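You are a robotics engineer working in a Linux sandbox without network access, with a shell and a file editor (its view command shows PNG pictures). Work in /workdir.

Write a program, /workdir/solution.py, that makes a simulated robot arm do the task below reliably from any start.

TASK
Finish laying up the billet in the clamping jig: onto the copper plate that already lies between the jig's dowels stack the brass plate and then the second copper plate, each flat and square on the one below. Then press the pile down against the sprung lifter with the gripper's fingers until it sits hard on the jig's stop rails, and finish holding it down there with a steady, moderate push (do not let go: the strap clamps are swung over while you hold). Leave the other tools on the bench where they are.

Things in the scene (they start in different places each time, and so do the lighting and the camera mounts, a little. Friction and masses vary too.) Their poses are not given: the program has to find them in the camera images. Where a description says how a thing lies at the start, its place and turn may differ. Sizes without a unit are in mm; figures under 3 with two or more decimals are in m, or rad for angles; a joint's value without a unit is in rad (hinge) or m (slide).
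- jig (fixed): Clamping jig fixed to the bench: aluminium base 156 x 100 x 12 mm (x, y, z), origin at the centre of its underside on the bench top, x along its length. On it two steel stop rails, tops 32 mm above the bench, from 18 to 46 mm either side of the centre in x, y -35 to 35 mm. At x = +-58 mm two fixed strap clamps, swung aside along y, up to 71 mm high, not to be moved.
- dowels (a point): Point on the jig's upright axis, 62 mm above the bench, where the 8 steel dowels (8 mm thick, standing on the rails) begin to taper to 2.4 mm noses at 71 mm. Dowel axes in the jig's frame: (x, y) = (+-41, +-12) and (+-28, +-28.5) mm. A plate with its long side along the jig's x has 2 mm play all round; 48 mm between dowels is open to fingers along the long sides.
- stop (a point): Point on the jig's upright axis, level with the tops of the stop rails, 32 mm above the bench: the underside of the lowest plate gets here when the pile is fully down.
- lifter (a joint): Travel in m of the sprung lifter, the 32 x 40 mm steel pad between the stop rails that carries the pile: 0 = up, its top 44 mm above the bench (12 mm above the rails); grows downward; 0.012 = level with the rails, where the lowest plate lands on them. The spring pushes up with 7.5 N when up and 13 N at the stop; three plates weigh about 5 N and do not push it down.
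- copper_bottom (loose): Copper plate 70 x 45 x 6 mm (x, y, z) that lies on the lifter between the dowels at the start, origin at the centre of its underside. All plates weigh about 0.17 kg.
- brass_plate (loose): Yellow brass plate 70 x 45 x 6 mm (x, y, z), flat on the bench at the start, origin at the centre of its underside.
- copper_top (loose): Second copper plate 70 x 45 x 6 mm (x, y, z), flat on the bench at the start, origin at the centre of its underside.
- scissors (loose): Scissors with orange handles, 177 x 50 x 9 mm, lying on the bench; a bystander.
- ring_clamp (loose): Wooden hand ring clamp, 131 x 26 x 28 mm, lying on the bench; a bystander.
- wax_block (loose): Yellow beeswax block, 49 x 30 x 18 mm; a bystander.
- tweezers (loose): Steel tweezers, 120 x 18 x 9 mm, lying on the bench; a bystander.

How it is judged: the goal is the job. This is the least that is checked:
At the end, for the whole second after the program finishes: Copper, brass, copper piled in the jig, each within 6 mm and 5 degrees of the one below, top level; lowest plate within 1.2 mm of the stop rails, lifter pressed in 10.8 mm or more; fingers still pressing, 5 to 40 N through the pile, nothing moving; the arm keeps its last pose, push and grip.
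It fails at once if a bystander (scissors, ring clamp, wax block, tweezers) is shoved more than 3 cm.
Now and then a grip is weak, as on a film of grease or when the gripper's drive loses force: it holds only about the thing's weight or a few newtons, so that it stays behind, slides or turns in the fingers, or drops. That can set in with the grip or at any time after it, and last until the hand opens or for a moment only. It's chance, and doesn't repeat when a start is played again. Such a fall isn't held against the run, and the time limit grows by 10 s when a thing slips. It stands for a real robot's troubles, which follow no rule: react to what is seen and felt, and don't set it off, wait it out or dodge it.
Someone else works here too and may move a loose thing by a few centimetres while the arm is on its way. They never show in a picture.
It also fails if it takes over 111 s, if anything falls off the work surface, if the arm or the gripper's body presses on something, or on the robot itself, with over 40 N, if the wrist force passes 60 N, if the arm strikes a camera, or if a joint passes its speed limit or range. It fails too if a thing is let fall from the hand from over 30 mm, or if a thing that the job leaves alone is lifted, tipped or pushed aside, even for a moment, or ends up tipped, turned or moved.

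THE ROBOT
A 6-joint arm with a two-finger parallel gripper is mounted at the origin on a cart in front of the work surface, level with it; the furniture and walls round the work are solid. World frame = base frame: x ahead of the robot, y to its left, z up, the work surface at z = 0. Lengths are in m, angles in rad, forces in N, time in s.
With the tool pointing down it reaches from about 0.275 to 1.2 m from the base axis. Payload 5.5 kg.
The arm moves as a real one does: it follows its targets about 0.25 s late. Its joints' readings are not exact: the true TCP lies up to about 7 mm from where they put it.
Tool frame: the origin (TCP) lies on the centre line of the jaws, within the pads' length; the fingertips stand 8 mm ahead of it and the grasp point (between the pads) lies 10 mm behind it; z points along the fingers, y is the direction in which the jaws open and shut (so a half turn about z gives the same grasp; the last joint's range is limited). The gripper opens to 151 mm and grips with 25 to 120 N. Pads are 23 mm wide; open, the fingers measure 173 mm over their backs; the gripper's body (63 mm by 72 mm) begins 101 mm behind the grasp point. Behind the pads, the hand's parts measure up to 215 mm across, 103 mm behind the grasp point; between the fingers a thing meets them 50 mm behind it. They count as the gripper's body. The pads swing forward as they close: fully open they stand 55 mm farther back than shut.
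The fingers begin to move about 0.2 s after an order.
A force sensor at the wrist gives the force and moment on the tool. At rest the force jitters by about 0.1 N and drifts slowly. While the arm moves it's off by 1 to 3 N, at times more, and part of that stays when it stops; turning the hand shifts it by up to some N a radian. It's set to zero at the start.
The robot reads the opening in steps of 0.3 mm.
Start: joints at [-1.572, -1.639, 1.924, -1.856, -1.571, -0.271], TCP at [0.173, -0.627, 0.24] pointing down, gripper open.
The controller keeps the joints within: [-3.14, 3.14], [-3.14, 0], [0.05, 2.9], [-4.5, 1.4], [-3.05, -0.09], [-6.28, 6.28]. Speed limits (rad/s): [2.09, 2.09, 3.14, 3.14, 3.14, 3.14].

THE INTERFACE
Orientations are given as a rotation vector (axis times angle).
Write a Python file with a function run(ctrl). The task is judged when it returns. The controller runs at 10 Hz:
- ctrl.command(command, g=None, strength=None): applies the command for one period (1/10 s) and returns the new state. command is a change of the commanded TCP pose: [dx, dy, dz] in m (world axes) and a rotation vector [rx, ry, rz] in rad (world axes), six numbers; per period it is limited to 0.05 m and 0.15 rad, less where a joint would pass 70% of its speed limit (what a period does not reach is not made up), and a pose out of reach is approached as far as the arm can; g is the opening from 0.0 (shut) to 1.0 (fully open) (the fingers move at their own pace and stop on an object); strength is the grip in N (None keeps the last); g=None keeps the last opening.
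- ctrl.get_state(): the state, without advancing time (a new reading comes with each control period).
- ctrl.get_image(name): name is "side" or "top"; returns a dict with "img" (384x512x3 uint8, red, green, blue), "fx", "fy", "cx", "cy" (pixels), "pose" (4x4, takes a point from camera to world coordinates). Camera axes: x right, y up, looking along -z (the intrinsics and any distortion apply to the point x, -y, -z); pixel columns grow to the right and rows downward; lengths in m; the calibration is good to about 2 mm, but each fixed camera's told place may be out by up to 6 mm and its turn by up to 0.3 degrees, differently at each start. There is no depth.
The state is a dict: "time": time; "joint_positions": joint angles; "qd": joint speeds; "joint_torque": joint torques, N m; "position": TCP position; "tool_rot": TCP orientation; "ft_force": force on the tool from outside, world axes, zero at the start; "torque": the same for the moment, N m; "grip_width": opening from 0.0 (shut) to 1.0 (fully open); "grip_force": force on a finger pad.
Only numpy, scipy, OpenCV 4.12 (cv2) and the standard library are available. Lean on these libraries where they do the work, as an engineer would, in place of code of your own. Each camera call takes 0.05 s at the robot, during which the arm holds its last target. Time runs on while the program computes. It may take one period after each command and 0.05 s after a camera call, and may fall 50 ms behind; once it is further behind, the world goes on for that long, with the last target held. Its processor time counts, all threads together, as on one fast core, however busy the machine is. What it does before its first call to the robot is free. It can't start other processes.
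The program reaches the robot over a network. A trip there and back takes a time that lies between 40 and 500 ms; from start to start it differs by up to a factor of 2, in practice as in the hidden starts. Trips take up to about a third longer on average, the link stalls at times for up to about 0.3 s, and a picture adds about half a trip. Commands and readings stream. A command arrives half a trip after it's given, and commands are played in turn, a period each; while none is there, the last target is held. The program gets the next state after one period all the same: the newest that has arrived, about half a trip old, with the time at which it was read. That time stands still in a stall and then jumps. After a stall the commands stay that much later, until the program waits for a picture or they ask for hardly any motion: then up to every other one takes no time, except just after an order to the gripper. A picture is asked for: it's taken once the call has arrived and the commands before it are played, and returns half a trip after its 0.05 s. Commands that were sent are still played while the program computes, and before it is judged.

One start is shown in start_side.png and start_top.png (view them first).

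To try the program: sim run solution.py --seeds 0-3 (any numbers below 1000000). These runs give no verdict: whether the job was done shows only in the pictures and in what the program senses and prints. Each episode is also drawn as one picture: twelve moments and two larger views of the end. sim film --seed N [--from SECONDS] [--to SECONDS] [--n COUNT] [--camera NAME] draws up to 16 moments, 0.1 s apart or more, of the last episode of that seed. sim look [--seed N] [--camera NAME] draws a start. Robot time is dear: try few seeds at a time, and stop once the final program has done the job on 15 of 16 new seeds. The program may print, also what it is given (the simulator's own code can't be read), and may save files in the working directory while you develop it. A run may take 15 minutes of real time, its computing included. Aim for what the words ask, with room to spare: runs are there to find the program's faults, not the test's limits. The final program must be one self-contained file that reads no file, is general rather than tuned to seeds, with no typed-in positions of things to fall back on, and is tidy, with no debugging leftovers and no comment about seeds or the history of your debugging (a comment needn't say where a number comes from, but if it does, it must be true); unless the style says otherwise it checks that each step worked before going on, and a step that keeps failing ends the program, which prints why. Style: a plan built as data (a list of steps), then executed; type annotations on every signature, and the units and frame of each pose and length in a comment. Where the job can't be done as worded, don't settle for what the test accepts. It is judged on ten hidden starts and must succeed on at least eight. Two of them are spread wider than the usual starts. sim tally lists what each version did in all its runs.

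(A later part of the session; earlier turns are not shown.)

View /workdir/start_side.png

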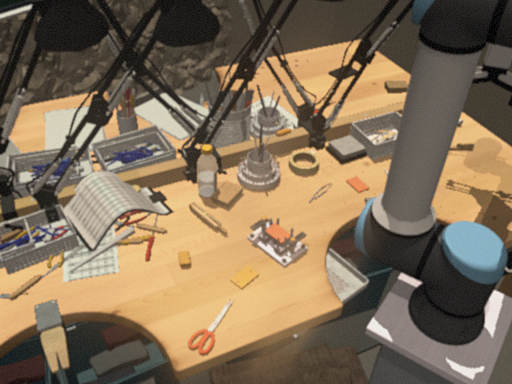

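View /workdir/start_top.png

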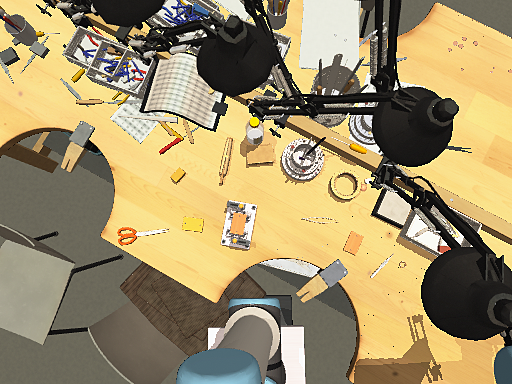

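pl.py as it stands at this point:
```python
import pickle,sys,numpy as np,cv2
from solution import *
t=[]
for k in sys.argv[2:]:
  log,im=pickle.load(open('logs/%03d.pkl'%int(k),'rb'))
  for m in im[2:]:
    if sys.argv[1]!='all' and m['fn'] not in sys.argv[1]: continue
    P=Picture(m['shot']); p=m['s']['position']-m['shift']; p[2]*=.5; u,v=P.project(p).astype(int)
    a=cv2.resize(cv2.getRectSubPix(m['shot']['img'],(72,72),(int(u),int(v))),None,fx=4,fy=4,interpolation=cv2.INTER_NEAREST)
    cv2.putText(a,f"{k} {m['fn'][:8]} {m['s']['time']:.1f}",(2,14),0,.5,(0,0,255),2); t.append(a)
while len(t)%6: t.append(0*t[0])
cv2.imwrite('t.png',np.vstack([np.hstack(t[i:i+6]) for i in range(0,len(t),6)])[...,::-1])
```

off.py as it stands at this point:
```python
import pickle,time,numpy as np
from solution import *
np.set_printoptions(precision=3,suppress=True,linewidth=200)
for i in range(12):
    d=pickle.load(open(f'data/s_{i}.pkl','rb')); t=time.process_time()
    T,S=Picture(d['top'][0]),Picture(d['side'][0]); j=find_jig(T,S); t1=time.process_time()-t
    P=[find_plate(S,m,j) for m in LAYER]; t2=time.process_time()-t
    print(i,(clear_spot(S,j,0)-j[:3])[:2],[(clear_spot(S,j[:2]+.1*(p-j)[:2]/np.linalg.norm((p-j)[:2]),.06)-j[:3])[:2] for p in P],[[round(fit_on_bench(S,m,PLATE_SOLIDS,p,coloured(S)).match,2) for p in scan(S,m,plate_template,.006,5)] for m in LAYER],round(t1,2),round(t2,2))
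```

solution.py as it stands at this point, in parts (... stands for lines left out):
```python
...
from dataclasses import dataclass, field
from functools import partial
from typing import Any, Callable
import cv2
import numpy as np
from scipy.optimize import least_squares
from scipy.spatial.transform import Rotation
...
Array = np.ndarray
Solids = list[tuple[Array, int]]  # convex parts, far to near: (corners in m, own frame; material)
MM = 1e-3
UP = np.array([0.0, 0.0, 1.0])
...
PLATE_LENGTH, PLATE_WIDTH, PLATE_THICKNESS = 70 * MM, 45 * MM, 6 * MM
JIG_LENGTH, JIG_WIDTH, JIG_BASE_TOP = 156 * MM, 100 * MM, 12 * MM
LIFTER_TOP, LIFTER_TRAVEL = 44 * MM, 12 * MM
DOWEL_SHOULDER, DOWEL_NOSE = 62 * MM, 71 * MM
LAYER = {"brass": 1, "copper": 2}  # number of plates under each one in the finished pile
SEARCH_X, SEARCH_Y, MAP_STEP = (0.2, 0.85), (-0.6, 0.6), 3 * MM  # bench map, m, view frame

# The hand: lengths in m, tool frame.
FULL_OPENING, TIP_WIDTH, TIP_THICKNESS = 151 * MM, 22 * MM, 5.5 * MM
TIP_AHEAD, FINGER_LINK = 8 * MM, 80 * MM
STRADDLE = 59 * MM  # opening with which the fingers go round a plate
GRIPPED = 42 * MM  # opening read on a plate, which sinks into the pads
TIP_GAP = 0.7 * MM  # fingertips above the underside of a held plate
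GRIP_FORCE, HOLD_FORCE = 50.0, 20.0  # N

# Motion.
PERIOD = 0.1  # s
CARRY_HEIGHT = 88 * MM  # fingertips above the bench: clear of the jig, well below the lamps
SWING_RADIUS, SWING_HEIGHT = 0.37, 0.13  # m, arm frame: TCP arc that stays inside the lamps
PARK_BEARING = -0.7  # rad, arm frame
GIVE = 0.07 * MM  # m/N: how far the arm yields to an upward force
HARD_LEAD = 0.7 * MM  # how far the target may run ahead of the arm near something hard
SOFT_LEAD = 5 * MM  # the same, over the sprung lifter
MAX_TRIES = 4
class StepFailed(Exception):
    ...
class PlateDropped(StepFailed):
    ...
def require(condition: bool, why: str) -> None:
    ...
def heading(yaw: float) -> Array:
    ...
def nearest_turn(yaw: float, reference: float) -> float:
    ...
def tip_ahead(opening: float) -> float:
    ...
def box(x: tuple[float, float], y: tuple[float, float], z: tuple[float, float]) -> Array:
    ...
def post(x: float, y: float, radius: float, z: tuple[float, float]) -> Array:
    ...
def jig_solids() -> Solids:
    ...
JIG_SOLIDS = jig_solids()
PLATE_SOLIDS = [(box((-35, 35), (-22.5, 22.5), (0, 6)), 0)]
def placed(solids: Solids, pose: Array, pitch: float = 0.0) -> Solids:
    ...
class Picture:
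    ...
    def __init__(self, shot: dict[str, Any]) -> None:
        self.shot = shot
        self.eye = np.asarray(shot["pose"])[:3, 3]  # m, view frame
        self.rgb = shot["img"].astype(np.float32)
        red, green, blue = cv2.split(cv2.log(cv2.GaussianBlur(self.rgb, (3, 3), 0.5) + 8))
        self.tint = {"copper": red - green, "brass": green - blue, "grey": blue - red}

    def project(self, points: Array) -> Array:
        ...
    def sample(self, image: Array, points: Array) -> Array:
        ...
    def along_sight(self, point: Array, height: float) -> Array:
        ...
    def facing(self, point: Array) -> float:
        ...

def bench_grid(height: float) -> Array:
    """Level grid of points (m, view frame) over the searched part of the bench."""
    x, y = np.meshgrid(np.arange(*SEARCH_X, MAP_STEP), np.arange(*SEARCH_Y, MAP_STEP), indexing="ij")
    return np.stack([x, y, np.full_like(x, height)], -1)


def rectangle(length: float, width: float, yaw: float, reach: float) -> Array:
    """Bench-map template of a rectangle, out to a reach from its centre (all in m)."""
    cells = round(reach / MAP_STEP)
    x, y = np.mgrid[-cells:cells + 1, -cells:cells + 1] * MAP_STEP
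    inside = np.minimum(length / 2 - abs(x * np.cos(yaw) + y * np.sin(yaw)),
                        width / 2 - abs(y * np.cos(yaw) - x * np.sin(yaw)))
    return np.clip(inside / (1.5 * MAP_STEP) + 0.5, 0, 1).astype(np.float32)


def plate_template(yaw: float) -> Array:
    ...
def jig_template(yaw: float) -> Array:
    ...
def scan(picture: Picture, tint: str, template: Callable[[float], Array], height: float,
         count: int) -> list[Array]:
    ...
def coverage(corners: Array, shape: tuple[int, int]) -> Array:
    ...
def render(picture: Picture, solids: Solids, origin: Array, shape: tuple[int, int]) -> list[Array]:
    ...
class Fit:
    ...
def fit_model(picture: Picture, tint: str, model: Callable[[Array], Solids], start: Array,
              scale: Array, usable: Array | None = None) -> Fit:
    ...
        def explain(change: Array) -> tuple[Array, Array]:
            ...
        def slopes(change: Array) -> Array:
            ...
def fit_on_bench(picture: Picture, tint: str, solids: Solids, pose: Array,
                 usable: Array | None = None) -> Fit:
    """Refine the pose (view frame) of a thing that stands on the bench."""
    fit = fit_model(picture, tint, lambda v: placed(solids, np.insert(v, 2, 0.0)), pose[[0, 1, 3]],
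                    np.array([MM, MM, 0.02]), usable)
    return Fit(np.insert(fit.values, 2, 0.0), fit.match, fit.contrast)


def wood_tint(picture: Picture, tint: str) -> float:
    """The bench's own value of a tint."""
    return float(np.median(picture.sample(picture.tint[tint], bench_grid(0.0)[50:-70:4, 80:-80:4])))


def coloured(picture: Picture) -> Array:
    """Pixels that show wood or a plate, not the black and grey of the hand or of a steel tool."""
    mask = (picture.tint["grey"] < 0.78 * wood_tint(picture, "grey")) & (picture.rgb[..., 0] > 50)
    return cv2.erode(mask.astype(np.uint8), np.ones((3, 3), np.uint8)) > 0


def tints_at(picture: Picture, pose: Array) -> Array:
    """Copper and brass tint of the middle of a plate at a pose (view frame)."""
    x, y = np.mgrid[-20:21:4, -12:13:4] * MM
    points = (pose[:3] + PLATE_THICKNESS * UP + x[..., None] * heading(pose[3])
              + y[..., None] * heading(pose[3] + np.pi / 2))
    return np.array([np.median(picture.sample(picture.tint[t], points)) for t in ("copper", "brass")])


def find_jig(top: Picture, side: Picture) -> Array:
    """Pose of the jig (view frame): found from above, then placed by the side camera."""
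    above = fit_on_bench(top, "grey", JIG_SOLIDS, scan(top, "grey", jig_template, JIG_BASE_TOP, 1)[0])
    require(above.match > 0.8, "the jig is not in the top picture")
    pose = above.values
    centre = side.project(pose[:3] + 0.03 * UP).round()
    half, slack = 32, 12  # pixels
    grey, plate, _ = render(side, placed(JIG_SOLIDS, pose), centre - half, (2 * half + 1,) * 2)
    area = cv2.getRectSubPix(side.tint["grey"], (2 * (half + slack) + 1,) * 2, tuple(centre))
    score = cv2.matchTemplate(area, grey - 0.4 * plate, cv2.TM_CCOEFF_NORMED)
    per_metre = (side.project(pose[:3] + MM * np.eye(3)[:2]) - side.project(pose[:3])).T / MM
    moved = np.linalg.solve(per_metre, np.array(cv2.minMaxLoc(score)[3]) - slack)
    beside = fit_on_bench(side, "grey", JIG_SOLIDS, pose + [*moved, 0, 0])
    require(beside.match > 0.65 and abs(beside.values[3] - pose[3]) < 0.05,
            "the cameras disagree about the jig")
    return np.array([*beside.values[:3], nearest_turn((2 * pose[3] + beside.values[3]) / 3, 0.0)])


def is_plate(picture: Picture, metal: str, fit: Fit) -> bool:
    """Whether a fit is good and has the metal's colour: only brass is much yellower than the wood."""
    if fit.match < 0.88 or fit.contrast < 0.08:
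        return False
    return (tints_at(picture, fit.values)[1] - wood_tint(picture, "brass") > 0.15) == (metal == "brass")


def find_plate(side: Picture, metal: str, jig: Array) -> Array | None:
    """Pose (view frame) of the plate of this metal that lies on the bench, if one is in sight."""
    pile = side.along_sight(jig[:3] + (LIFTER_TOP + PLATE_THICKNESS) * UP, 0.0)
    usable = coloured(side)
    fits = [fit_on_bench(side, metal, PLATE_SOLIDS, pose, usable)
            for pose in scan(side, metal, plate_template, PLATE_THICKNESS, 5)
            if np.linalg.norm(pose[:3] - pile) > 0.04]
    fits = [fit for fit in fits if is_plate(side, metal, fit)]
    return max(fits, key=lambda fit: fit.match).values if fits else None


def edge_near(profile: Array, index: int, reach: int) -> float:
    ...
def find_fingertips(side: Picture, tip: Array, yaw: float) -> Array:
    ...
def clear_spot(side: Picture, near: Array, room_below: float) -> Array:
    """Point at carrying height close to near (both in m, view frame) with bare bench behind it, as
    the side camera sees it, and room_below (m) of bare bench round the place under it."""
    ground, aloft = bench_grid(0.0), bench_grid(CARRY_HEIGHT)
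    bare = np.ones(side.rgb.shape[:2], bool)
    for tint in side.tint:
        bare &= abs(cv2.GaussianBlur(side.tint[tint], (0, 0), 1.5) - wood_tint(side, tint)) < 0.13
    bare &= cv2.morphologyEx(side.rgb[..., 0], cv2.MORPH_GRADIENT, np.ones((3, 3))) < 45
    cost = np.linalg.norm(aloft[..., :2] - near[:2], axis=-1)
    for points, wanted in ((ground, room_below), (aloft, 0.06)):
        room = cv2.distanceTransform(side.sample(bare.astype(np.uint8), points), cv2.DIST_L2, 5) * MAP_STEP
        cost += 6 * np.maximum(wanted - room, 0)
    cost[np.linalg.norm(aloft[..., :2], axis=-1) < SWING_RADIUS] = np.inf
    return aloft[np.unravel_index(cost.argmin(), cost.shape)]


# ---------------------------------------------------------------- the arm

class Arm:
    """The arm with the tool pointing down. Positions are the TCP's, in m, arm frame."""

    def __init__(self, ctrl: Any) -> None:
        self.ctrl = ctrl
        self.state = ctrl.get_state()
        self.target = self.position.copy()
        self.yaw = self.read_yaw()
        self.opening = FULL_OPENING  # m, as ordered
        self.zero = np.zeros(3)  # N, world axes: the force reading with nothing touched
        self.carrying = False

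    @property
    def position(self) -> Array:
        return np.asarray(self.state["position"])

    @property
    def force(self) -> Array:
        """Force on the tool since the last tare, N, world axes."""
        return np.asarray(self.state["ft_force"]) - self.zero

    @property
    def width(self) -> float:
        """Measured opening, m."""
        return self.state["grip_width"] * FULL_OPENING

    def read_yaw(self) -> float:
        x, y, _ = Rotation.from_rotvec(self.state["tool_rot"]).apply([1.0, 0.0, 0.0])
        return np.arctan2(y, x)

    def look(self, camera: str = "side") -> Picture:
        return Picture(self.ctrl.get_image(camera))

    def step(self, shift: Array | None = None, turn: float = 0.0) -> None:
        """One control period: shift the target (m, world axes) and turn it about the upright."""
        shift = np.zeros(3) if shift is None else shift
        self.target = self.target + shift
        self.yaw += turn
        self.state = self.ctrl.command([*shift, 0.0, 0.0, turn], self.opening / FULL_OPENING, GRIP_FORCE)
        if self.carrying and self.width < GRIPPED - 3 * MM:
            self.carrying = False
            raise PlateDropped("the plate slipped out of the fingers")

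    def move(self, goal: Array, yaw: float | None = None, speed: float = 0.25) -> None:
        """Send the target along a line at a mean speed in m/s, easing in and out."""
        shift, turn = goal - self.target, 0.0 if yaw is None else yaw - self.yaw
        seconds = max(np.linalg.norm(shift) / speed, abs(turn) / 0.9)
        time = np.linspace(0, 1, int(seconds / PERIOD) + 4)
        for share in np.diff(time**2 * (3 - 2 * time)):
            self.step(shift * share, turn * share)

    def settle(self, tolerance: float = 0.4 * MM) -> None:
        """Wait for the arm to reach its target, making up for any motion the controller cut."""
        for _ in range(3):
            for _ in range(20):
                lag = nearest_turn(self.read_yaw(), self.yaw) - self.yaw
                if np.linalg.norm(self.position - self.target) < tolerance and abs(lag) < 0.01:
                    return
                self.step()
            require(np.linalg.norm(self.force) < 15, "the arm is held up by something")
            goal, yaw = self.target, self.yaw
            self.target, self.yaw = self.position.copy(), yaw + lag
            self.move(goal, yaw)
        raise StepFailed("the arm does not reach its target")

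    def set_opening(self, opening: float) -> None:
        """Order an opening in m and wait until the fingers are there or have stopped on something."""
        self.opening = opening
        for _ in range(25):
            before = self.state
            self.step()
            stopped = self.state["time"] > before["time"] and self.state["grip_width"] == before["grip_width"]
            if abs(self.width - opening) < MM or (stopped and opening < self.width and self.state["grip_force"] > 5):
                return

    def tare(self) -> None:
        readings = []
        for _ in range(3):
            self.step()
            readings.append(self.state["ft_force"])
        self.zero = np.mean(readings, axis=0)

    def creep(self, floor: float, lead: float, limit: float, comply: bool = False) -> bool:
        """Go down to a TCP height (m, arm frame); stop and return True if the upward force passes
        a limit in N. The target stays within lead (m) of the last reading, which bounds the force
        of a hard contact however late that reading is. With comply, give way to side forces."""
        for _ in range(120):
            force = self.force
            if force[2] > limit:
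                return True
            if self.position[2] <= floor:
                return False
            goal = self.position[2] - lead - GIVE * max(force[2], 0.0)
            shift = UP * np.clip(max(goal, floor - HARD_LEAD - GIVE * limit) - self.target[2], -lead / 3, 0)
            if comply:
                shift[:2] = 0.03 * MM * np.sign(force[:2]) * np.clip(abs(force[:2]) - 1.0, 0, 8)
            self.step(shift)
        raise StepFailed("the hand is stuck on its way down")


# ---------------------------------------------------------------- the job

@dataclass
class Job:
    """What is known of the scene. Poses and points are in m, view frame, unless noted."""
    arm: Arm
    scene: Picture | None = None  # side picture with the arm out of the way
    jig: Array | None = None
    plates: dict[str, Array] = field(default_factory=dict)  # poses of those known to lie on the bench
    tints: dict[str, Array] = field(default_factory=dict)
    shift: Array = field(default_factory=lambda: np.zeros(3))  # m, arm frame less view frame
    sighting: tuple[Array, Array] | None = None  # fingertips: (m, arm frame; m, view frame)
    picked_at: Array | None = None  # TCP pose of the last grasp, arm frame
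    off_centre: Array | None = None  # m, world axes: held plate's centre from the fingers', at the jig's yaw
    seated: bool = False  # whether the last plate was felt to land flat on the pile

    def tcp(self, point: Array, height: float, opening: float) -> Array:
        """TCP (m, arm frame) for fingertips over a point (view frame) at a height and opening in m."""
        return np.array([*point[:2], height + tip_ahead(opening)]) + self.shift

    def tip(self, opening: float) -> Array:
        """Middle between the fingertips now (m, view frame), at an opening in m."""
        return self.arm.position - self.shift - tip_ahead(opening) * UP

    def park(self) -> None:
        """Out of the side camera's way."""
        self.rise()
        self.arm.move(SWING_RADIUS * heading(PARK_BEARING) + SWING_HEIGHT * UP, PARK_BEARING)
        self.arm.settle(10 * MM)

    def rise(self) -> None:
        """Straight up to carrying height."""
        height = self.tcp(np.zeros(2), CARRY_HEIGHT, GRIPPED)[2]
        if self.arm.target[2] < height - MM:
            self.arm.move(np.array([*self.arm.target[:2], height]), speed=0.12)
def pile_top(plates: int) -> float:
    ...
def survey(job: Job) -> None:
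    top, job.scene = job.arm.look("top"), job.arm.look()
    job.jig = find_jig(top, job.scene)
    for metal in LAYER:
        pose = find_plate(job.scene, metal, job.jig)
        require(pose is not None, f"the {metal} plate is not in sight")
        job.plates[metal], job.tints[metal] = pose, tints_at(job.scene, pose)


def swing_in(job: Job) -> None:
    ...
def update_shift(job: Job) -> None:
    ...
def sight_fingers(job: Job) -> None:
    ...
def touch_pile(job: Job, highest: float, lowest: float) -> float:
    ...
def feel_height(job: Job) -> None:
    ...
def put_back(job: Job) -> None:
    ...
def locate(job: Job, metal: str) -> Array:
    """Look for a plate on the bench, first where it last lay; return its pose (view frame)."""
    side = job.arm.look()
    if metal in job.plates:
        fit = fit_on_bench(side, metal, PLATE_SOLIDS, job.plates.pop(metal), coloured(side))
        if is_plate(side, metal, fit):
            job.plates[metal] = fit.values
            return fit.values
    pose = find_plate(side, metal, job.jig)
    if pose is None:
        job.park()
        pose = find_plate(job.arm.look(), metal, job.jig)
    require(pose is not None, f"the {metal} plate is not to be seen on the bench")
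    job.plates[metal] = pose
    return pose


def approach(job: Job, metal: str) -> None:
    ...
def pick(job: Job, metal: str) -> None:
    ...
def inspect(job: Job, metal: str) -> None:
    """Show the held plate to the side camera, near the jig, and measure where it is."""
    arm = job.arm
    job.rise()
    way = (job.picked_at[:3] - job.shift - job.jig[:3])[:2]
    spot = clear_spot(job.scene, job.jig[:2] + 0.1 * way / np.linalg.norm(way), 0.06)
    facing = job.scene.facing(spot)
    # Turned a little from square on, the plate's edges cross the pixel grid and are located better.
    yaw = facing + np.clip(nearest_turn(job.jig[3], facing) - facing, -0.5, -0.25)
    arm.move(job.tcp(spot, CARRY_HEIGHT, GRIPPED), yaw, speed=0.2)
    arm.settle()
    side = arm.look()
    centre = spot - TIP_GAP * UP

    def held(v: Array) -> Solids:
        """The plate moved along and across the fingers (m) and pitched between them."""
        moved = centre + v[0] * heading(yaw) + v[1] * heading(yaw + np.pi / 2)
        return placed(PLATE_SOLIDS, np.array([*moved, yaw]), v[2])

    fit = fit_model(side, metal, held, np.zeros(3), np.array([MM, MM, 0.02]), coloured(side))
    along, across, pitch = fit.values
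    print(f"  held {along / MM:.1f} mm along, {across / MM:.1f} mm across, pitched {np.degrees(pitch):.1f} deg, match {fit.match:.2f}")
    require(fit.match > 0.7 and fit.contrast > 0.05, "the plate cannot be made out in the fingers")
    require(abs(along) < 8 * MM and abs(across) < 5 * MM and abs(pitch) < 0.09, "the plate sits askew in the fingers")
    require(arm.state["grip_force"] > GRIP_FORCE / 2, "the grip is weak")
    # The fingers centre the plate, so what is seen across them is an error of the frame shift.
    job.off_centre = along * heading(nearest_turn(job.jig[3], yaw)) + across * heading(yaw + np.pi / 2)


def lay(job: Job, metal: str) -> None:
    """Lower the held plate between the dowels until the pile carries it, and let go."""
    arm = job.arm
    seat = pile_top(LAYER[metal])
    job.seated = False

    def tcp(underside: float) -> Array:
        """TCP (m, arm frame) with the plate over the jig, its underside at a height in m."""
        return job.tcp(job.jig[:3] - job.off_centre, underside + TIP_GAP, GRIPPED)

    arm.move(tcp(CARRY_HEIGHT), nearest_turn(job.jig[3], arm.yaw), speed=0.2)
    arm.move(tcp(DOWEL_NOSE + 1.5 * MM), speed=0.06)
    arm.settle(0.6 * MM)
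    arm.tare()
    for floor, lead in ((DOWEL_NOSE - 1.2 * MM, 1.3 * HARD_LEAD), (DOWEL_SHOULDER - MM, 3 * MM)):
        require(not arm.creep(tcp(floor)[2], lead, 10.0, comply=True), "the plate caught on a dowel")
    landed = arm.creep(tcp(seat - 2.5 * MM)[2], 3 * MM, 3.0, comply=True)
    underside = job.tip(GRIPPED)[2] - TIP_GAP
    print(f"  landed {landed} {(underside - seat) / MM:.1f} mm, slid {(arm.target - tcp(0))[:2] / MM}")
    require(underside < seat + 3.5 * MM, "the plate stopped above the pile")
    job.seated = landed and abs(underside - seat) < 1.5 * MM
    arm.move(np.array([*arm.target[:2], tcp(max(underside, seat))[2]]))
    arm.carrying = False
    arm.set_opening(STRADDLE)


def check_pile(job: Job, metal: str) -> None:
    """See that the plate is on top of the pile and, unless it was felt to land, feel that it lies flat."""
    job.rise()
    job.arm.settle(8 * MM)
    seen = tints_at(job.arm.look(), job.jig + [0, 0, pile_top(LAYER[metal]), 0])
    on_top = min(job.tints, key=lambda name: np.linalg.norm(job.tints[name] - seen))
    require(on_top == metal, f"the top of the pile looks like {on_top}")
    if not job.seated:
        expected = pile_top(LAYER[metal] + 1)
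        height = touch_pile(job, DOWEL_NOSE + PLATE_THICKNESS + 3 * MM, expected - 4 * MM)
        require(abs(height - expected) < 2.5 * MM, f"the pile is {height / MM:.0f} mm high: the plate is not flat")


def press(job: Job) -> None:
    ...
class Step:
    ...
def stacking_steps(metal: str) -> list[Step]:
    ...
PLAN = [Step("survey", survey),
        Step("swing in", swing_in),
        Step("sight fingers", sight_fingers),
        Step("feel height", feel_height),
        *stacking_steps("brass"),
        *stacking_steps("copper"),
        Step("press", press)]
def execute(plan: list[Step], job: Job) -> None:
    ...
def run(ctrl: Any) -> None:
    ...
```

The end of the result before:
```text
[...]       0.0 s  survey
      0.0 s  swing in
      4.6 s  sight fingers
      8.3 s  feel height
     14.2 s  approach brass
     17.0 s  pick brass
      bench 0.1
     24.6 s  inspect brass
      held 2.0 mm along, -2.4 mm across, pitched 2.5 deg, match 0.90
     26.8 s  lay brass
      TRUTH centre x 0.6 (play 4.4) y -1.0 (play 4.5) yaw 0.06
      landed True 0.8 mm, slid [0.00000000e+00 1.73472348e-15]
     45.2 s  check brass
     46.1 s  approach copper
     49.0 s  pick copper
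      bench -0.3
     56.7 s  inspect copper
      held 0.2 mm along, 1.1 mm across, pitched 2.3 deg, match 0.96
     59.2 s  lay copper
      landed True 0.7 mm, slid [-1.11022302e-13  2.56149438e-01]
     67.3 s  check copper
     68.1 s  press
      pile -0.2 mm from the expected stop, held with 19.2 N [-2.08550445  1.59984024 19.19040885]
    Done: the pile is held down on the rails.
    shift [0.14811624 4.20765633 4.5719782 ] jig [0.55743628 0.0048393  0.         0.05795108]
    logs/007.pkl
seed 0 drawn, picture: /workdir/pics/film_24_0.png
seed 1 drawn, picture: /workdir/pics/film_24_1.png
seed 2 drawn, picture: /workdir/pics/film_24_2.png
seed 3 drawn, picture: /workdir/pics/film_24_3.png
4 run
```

```bash
cd /workdir; python3 pl.py 'locate pick inspect check_pile' 6 7; python3 - <<'E'
import pickle
from solution import *
np.set_printoptions(precision=3,suppress=True,linewidth=200)
log,im=pickle.load(open('logs/006.pkl','rb'))
for m in im[2:]: print(m['fn'],round(m['s']['time'],1),m['s']['position'],m['plates'].get('copper'))
for i in (0,1,8,11):
  S=Picture(pickle.load(open(f'data/s_{i}.pkl','rb'))['side'][0])
  for me in LAYER:
    for p in scan(S,me,plate_template,.006,5):
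        f=fit_on_bench(S,me,PLATE_SOLIDS,p,coloured(S)); print(i,me,p,f.values,round(f.match,2),round(f.contrast,2),is_plate(S,me,f))
E
```

View /workdir/t.png

```text
sight_fingers 6.4 [ 0.464 -0.162  0.096] [ 0.32  -0.064  0.     3.513]
sight_fingers 7.4 [ 0.465 -0.162  0.097] [ 0.32  -0.064  0.     3.513]
sight_fingers 8.4 [ 0.466 -0.161  0.099] [ 0.32  -0.064  0.     3.513]
locate 16.5 [0.4   0.205 0.095] [ 0.32  -0.064  0.     3.513]
pick 18.5 [0.398 0.212 0.022] [ 0.32  -0.064  0.     3.513]
inspect 25.7 [0.447 0.135 0.097] [ 0.32  -0.064  0.     3.513]
check_pile 44.6 [ 0.482 -0.076  0.091] [ 0.32  -0.064  0.     3.513]
locate 46.2 [ 0.331 -0.066  0.095] [ 0.32  -0.064  0.     3.513]
pick 48.9 [ 0.323 -0.067  0.021] [ 0.318 -0.067  0.     4.173]
locate 50.4 [ 0.323 -0.067  0.09 ] [ 0.318 -0.067  0.     4.173]
pick 52.5 [ 0.321 -0.069  0.022] [ 0.317 -0.068  0.     4.151]
locate 59.8 [ 0.321 -0.069  0.089] [ 0.317 -0.068  0.     4.151]
pick 61.8 [ 0.321 -0.07   0.021] [ 0.317 -0.069  0.     4.213]
locate 68.9 [ 0.322 -0.07   0.089] [ 0.317 -0.069  0.     4.213]
pick 71.0 [ 0.319 -0.069  0.022] [ 0.315 -0.069  0.     4.161]
0 brass [ 0.476 -0.225  0.     1.396] [ 0.478 -0.227  0.     1.442] 0.98 0.26 True
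0 brass [0.668 0.294 0.    2.443] [0.671 0.291 0.    2.426] 0.73 0.17 False
0 brass [ 0.77  -0.426  0.     1.047] [ 0.792 -0.43   0.     1.106] 0.96 0.6 False
0 brass [ 0.617 -0.525  0.     1.047] [ 0.613 -0.546  0.     1.422] 0.34 -0.02 False
0 brass [ 0.401 -0.453  0.     1.92 ] [ 0.412 -0.464  0.     1.553] 0.23 0.01 False
0 copper [0.593 0.138 0.    0.175] [0.594 0.136 0.    0.244] 0.98 0.3 True
0 copper [ 0.569 -0.111  0.     2.793] [ 0.57  -0.114  0.     2.798] 1.0 0.32 True
0 copper [ 0.299 -0.033  0.     2.793] [ 0.299 -0.033  0.     2.793] 0.0 0.0 False
0 copper [0.458 0.459 0.    2.094] [0.461 0.454 0.    2.108] 0.57 0.32 False
0 copper [ 0.77  -0.426  0.     1.047] [ 0.791 -0.43   0.     1.158] 0.95 0.12 True
1 brass [0.392 0.213 0.    0.698] [0.394 0.212 0.    0.665] 0.97 0.24 True
1 brass [0.635 0.252 0.    0.873] [0.637 0.251 0.    0.873] 0.73 0.16 False
1 brass [ 0.776 -0.444  0.     1.047] [ 0.799 -0.45   0.     1.078] 0.95 0.56 False
1 brass [ 0.377 -0.093  0.     1.571] [ 0.378 -0.041  0.     1.147] 0.33 0.05 False
1 brass [ 0.506 -0.123  0.     1.92 ] [ 0.507 -0.134  0.     1.828] 0.35 0.02 False
1 copper [ 0.578 -0.171  0.     1.222] [ 0.58  -0.174  0.     1.29 ] 0.93 0.31 True
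1 copper [0.392 0.216 0.    0.698] [0.392 0.214 0.    0.667] 0.96 0.13 False
1 copper [ 0.497 -0.117  0.     0.349] [ 0.5   -0.117  0.     0.311] 0.96 0.31 True
1 copper [0.632 0.255 0.    0.698] [0.631 0.252 0.    0.835] 0.81 0.07 False
1 copper [ 0.308 -0.051  0.     2.618] [ 0.308 -0.051  0.     2.618] 0.0 0.0 False
8 brass [ 0.473 -0.201  0.     1.745] [ 0.473 -0.204  0.     1.769] 0.98 0.25 True
8 brass [ 0.782 -0.462  0.     1.047] [ 0.802 -0.467  0.     1.095] 0.98 0.55 False
8 brass [0.638 0.246 0.    1.92 ] [0.64  0.243 0.    1.996] 0.7 0.14 False
8 brass [ 0.398 -0.525  0.     1.571] [ 0.413 -0.527  0.     1.614] 0.17 0.0 False
8 brass [ 0.299 -0.054  0.     2.967] [ 0.299 -0.054  0.     2.967] 0.0 0.0 False
8 copper [0.455 0.102 0.    2.618] [0.458 0.098 0.    2.633] 0.97 0.32 True
8 copper [ 0.584 -0.075  0.     0.175] [ 0.587 -0.078  0.     0.192] 0.99 0.37 True
8 copper [ 0.47  -0.195  0.     1.745] [ 0.471 -0.199  0.     1.731] 0.88 0.09 False
8 copper [0.632 0.249 0.    1.92 ] [0.633 0.245 0.    1.845] 0.79 0.09 False
8 copper [ 0.635 -0.372  0.     0.175] [ 0.641 -0.376  0.     0.344] 0.64 0.09 False
11 brass [0.533 0.234 0.    2.443] [0.533 0.232 0.    2.423] 0.98 0.23 True
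11 brass [ 0.797 -0.444  0.     1.047] [ 0.814 -0.459  0.     1.201] 0.98 0.45 False
11 brass [0.677 0.264 0.    2.269] [0.681 0.262 0.    2.384] 0.72 0.13 False
11 brass [ 0.638 -0.543  0.     1.047] [ 0.646 -0.562  0.     1.112] 0.41 -0.02 False
11 brass [ 0.605 -0.414  0.     2.443] [ 0.591 -0.409  0.     2.557] 0.31 0.01 False
11 copper [ 0.506 -0.333  0.     2.793] [ 0.506 -0.336  0.     2.737] 0.99 0.28 True
11 copper [0.575 0.012 0.    2.793] [0.574 0.012 0.    2.813] 1.0 0.25 True
11 copper [ 0.314 -0.045  0.     2.793] [ 0.314 -0.045  0.     2.793] 0.0 0.0 False
11 copper [0.431 0.423 0.    2.094] [0.433 0.418 0.    2.089] 0.59 0.29 False
11 copper [ 0.797 -0.444  0.     1.047] [ 0.813 -0.458  0.     1.232] 0.97 0.11 True
```

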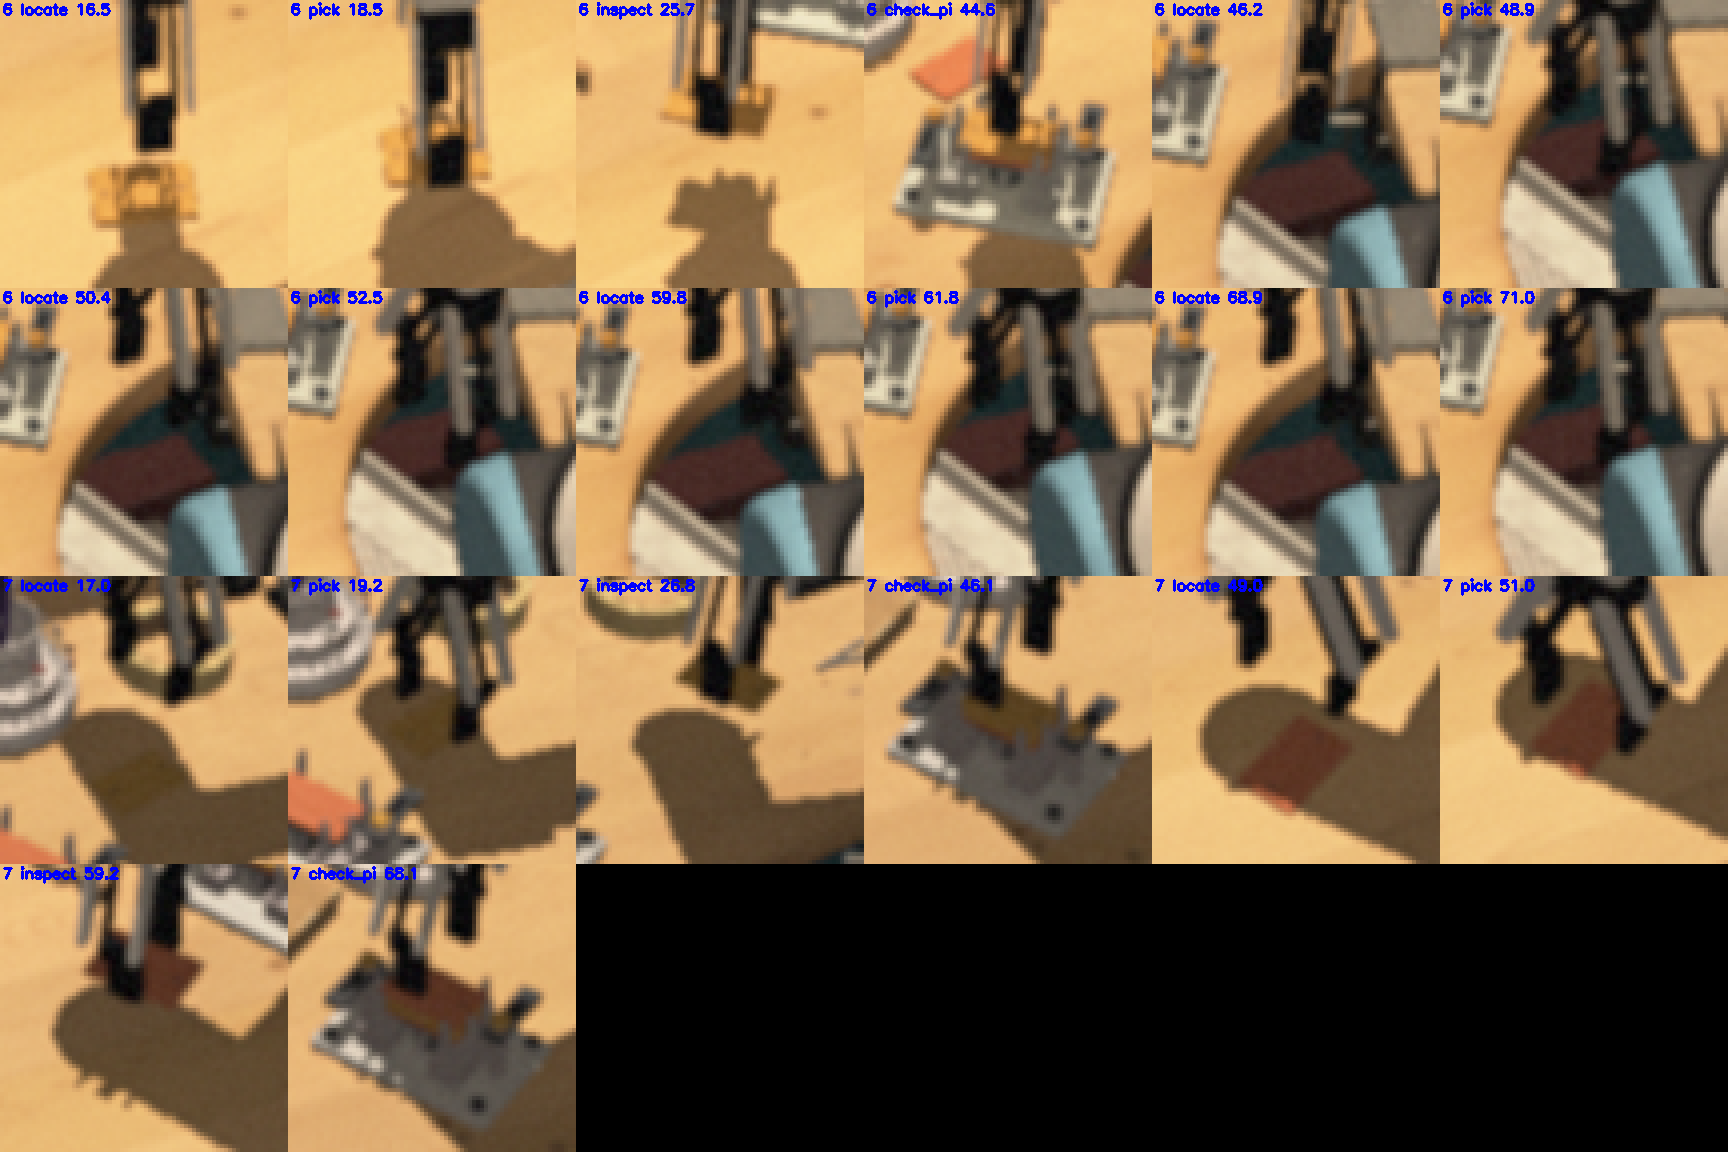

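```bash
cd /workdir; cat > ed.py <<'E'
s=open('solution.py').read()
def rep(a,b):
    global s
    assert s.count(a)==1,(s.count(a),a); s=s.replace(a,b)
def between(a,b,new):
    global s
    i=s.index(a); j=s.index(b,i) if b else len(s); s=s[:i]+new+s[j:]
def save(): open('solution.py','w').write(s)
E
python3 - <<'E'
from ed import *
rep("22 * MM, 5.5 * MM","22 * MM, 7 * MM"); rep("STRADDLE = 59","STRADDLE = 60")
between("def wood_tint","def find_jig",'''def coloured(picture: Picture) -> Array:
    """Pixels that show wood or a plate, not the black and grey of the hand or of a steel tool."""
    mask = (picture.tint["grey"] < 0.78 * picture.wood["grey"]) & (picture.rgb[..., 0] > 50)
    return cv2.erode(mask.astype(np.uint8), np.ones((3, 3), np.uint8)) > 0


def wooden(picture: Picture) -> Array:
    """Pixels that have the colour of the bench, lit or in shadow."""
    return np.all([abs(cv2.GaussianBlur(image, (0, 0), 1.0) - picture.wood[name]) < 0.13
                   for name, image in picture.tint.items()], axis=0)


def patch(pose: Array, along: Array, across: Array, height: float) -> Array:
    """Points (m, view frame) given by grids in mm in a pose's own frame, at a height in m above it."""
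    return pose[:3] + height * UP + MM * (along[..., None] * heading(pose[3])
                                          + across[..., None] * heading(pose[3] + np.pi / 2))


def metal_at(picture: Picture, pose: Array) -> str | None:
    """The metal, if any, whose colour the middle of a plate at a pose (view frame) has."""
    points = patch(pose, *np.mgrid[-24:25:4, -12:13:4], PLATE_THICKNESS)
    shown = picture.sample(coloured(picture).astype(np.uint8), points) > 0
    if shown.mean() < 0.3:
        return None
    red, yellow = (np.median(picture.sample(picture.tint[name], points)[shown]) - picture.wood[name]
                   for name in ("copper", "brass"))
    if 0.13 < yellow < 0.5 and red < 0.2:
        return "brass"
    return "copper" if 0.13 < red < 0.5 and abs(yellow) < 0.15 else None


''')
rep('''        self.tint = {"copper": red - green, "brass": green - blue, "grey": blue - red}
''','''        self.tint = {"copper": red - green, "brass": green - blue, "grey": blue - red}
        self.wood = {name: float(np.median(self.sample(image, BENCH_MIDDLE))) for name, image in self.tint.items()}
''')
rep('''def rectangle(''','''BENCH_MIDDLE = bench_grid(0.0)[50:-70:4, 80:-80:4]  # mostly bare wood


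def rectangle(''')
between("def is_plate","def find_plate",'''def is_plate(picture: Picture, metal: str, fit: Fit) -> bool:
    """Whether a fit is good, has the metal's colour and has mostly bare wood round it."""
    if fit.match < 0.86 or fit.contrast < 0.1 or metal_at(picture, fit.values) != metal:
        return False
    along, across = np.mgrid[-52:53:4, -40:41:4]
    wood = picture.sample(wooden(picture).astype(np.uint8), patch(fit.values, along, across, 0.0))
    return wood[(abs(along) > 43) | (abs(across) > 31)].mean() > 0.4


''')
rep("PLATE_THICKNESS, 5)","PLATE_THICKNESS, 6)")
between("    bare = np.ones(side.rgb","    cost = np.linalg",'''    bare = wooden(side) & (cv2.morphologyEx(side.rgb[..., 0], cv2.MORPH_GRADIENT, np.ones((3, 3))) < 60)
''')
rep("    tints: dict[str, Array] = field(default_factory=dict)\n","")
rep("job.plates[metal], job.tints[metal] = pose, tints_at(job.scene, pose)","job.plates[metal] = pose")
between("    seen = tints_at","    if not job.seated",'''    on_top = metal_at(job.arm.look(), job.jig + [0, 0, pile_top(LAYER[metal]), 0])
    require(on_top == metal, f"the top of the pile does not look like {metal}")
''')
between("    def tcp(self","    def park",'''    def tcp(self, point: Array, height: float, opening: float) -> Array:
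        """TCP (m, arm frame) for fingertips over a point (view frame) at a height and opening in m.
        The level shift is mostly the camera's aiming error, so it grows with the range."""
        shift = self.shift.copy()
        if self.sighting is not None:
            eye = self.scene.eye[:2]
            shift[:2] *= np.linalg.norm(point[:2] - eye) / np.linalg.norm(self.sighting[1][:2] - eye)
        return np.array([*point[:2], height + tip_ahead(opening)]) + shift

    def tip_height(self, opening: float) -> float:
        """Height of the fingertips above the bench now, at an opening (both in m)."""
        return self.arm.position[2] - self.shift[2] - tip_ahead(opening)

''')
import ed,re
ed.s=re.sub(r"job\.tip\(([\w.]+)\)\[2\]",r"job.tip_height(\1)",ed.s)
between("    facing = job.scene.facing(spot)\n","    arm.move(job.tcp(spot, CARRY_HEIGHT, GRIPPED",'''    facing = job.scene.facing(spot)
    yaw = facing - 0.2  # not quite square on, so that the plate's edges cross the pixel grid
''')
between("    def held(","    require(arm.state[\"grip_force\"] > GRIP",'''    def held(v: Array) -> Solids:
        """The plate moved along the fingers and towards the camera (m), and pitched between them."""
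        moved = centre + v[0] * heading(yaw) + v[1] * heading(facing + np.pi / 2)
        return placed(PLATE_SOLIDS, np.array([*moved, yaw]), v[2])

    fit = fit_model(side, metal, held, np.zeros(3), np.array([MM, MM, 0.02]), coloured(side))
    overhang, nearer, pitch = fit.values
    print(f"  overhang {overhang / MM:.1f} mm, nearer {nearer / MM:.1f}, pitch {np.degrees(pitch):.1f} deg, match {fit.match:.2f}", (spot - job.jig[:3])[:2].round(2))
    require(fit.match > 0.7 and fit.contrast > 0.05, "the plate cannot be made out in the fingers")
    require(abs(overhang) < 8 * MM and abs(nearer) < 8 * MM and abs(pitch) < 0.09, "the plate sits askew in the fingers")
''')
between("    # The fingers centre","\n\ndef lay","    job.overhang = overhang\n")
between("    off_centre: Array","    seated:","    overhang: float = 0.0  # m, of the held plate's centre along the tool's x\n")
rep("job.jig[:3] - job.off_centre","job.jig[:3] - job.overhang * heading(yaw)")
rep("    job.seated = False\n","    yaw = nearest_turn(job.jig[3], arm.yaw)\n    job.seated = False\n")
rep("arm.move(tcp(CARRY_HEIGHT), nearest_turn(job.jig[3], arm.yaw), speed","arm.move(tcp(CARRY_HEIGHT), yaw, speed")
save()
E
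cat > off.py <<'E'
import pickle,time,numpy as np,glob
from solution import *
np.set_printoptions(precision=2,suppress=True,linewidth=200)
for i in range(12):
  d=pickle.load(open(f'data/s_{i}.pkl','rb'))
  for k in (0,1):
    T,S=Picture(d['top'][k]),Picture(d['side'][k]); j=find_jig(T,S); o=[]
    for me in LAYER:
      for p in scan(S,me,plate_template,.006,6):
        f=fit_on_bench(S,me,PLATE_SOLIDS,p,coloured(S))
        if is_plate(S,me,f): o.append(f'{me} {f.values[:2]} {f.match:.2f} {f.contrast:.2f}')
    P=[find_plate(S,m,j) for m in LAYER]
    print(i,o,(clear_spot(S,j,0)-j[:3])[:2],[(clear_spot(S,j[:2]+.1*(p-j)[:2]/np.linalg.norm((p-j)[:2]),.06)-j[:3])[:2] for p in P] if k else '')
for n in sorted(glob.glob('logs/*'))[6:]:
  for m in pickle.load(open(n,'rb'))[1]:
    S=Picture(m['shot'])
    if m['fn']=='check_pile': print(n,m['metal'],metal_at(S,m['jig']+[0,0,pile_top(LAYER[m['metal']]),0]))
    if m['fn']=='locate' and m['metal'] in m['plates']: print(n,'loc',m['metal'],is_plate(S,m['metal'],fit_on_bench(S,m['metal'],PLATE_SOLIDS,m['plates'][m['metal']],coloured(S))))
E
python3 off.py
```

```text
0 ['brass [ 0.48 -0.23] 0.98 0.26', 'brass [ 0.79 -0.43] 0.96 0.60', 'copper [0.59 0.14] 0.98 0.30'] [-0.03 -0.05] 
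0 ['brass [ 0.48 -0.23] 0.98 0.27', 'brass [ 0.79 -0.43] 0.96 0.62', 'copper [0.59 0.14] 0.98 0.30'] [-0.03 -0.05] [array([-0.16,  0.17]), array([-0.04,  0.19])]
1 ['brass [0.39 0.21] 0.97 0.24', 'brass [ 0.8  -0.45] 0.95 0.56', 'copper [ 0.58 -0.17] 0.93 0.31'] [-0.02 -0.09] 
1 ['brass [0.39 0.21] 0.97 0.24', 'brass [ 0.8  -0.45] 0.95 0.56', 'copper [ 0.58 -0.17] 0.93 0.31'] [-0.02 -0.09] [array([-0.06,  0.19]), array([0.1 , 0.11])]
2 ['brass [ 0.48 -0.11] 0.99 0.29', 'copper [0.57 0.18] 0.99 0.30'] [ 0.05 -0.06] 
2 ['brass [ 0.48 -0.11] 0.99 0.28', 'copper [0.57 0.18] 0.99 0.30'] [ 0.05 -0.06] [array([-0.04, -0.27]), array([-0.06,  0.19])]
3 ['brass [ 0.57 -0.2 ] 0.98 0.27', 'copper [0.45 0.25] 0.99 0.33'] [-0.11 -0.07] 
3 ['brass [ 0.57 -0.2 ] 0.98 0.27', 'brass [ 0.8  -0.47] 0.96 0.62', 'copper [0.45 0.25] 0.99 0.33'] [-0.11 -0.07] [array([-0.09, -0.19]), array([-0.03,  0.19])]
4 ['brass [0.47 0.22] 0.97 0.25', 'copper [ 0.41 -0.22] 0.97 0.26'] [-0.03 -0.06] 
4 ['brass [0.47 0.22] 0.97 0.25', 'copper [ 0.41 -0.22] 0.97 0.26'] [-0.03 -0.06] [array([0.04, 0.17]), array([-0.06, -0.12])]
5 ['brass [ 0.56 -0.2 ] 0.98 0.31', 'copper [0.57 0.17] 0.96 0.30'] [-0.13 -0.06] 
5 ['brass [ 0.56 -0.2 ] 0.98 0.32', 'copper [0.57 0.17] 0.96 0.30'] [-0.13 -0.06] [array([-0.11, -0.11]), array([-0.12,  0.26])]
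6 ['brass [ 0.43 -0.25] 0.98 0.29', 'copper [0.42 0.23] 0.98 0.32'] [-0.04 -0.07] 
6 ['brass [ 0.43 -0.25] 0.98 0.29', 'copper [0.42 0.23] 0.98 0.32'] [-0.04 -0.07] [array([-0.1, -0.1]), array([-0.05,  0.21])]
7 ['brass [0.45 0.11] 0.98 0.26', 'copper [ 0.48 -0.15] 0.99 0.32'] [-0.03 -0.07] 
7 ['brass [0.45 0.11] 0.98 0.27', 'copper [ 0.48 -0.15] 0.99 0.32'] [-0.03 -0.07] [array([-0.1 , -0.11]), array([-0.08, -0.13])]
8 ['brass [ 0.47 -0.2 ] 0.98 0.25', 'copper [0.46 0.1 ] 0.97 0.32'] [-0.03 -0.09] 
8 ['brass [ 0.47 -0.2 ] 0.98 0.25', 'copper [0.46 0.1 ] 0.97 0.32'] [-0.03 -0.09] [array([-0.16, -0.17]), array([-0.03,  0.19])]
9 ['brass [ 0.43 -0.16] 0.98 0.26', 'copper [0.47 0.2 ] 0.98 0.30'] [ 0.01 -0.07] 
9 ['brass [ 0.43 -0.16] 0.98 0.26', 'copper [0.47 0.2 ] 0.98 0.30'] [ 0.01 -0.07] [array([ 0.02, -0.14]), array([-0.12,  0.17])]
10 ['brass [0.58 0.27] 0.97 0.21', 'brass [ 0.79 -0.45] 0.97 0.41', 'copper [ 0.41 -0.21] 0.98 0.25'] [-0.03 -0.06] 
10 ['brass [0.58 0.27] 0.97 0.21', 'brass [ 0.79 -0.45] 0.97 0.40', 'copper [ 0.41 -0.21] 0.98 0.25'] [-0.03 -0.06] [array([0.01, 0.18]), array([-0.04, -0.13])]
11 ['brass [0.53 0.23] 0.98 0.23', 'copper [ 0.51 -0.34] 0.99 0.28'] [-0.04 -0.06] 
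11 ['brass [0.53 0.23] 0.97 0.23', 'copper [ 0.51 -0.34] 0.99 0.28'] [-0.04 -0.06] [array([-0.14,  0.19]), array([-0.04, -0.15])]
logs/006.pkl loc brass True
logs/006.pkl brass brass
logs/006.pkl loc copper False
logs/006.pkl loc copper False
logs/006.pkl loc copper False
logs/006.pkl loc copper False
logs/007.pkl loc brass True
logs/007.pkl brass brass
logs/007.pkl loc copper True
logs/007.pkl copper copper
logs/008.pkl loc brass True
logs/008.pkl brass brass
logs/008.pkl loc copper True
logs/008.pkl copper copper
logs/009.pkl loc brass True
logs/009.pkl loc brass True
logs/009.pkl loc brass True
logs/009.pkl loc brass True
```

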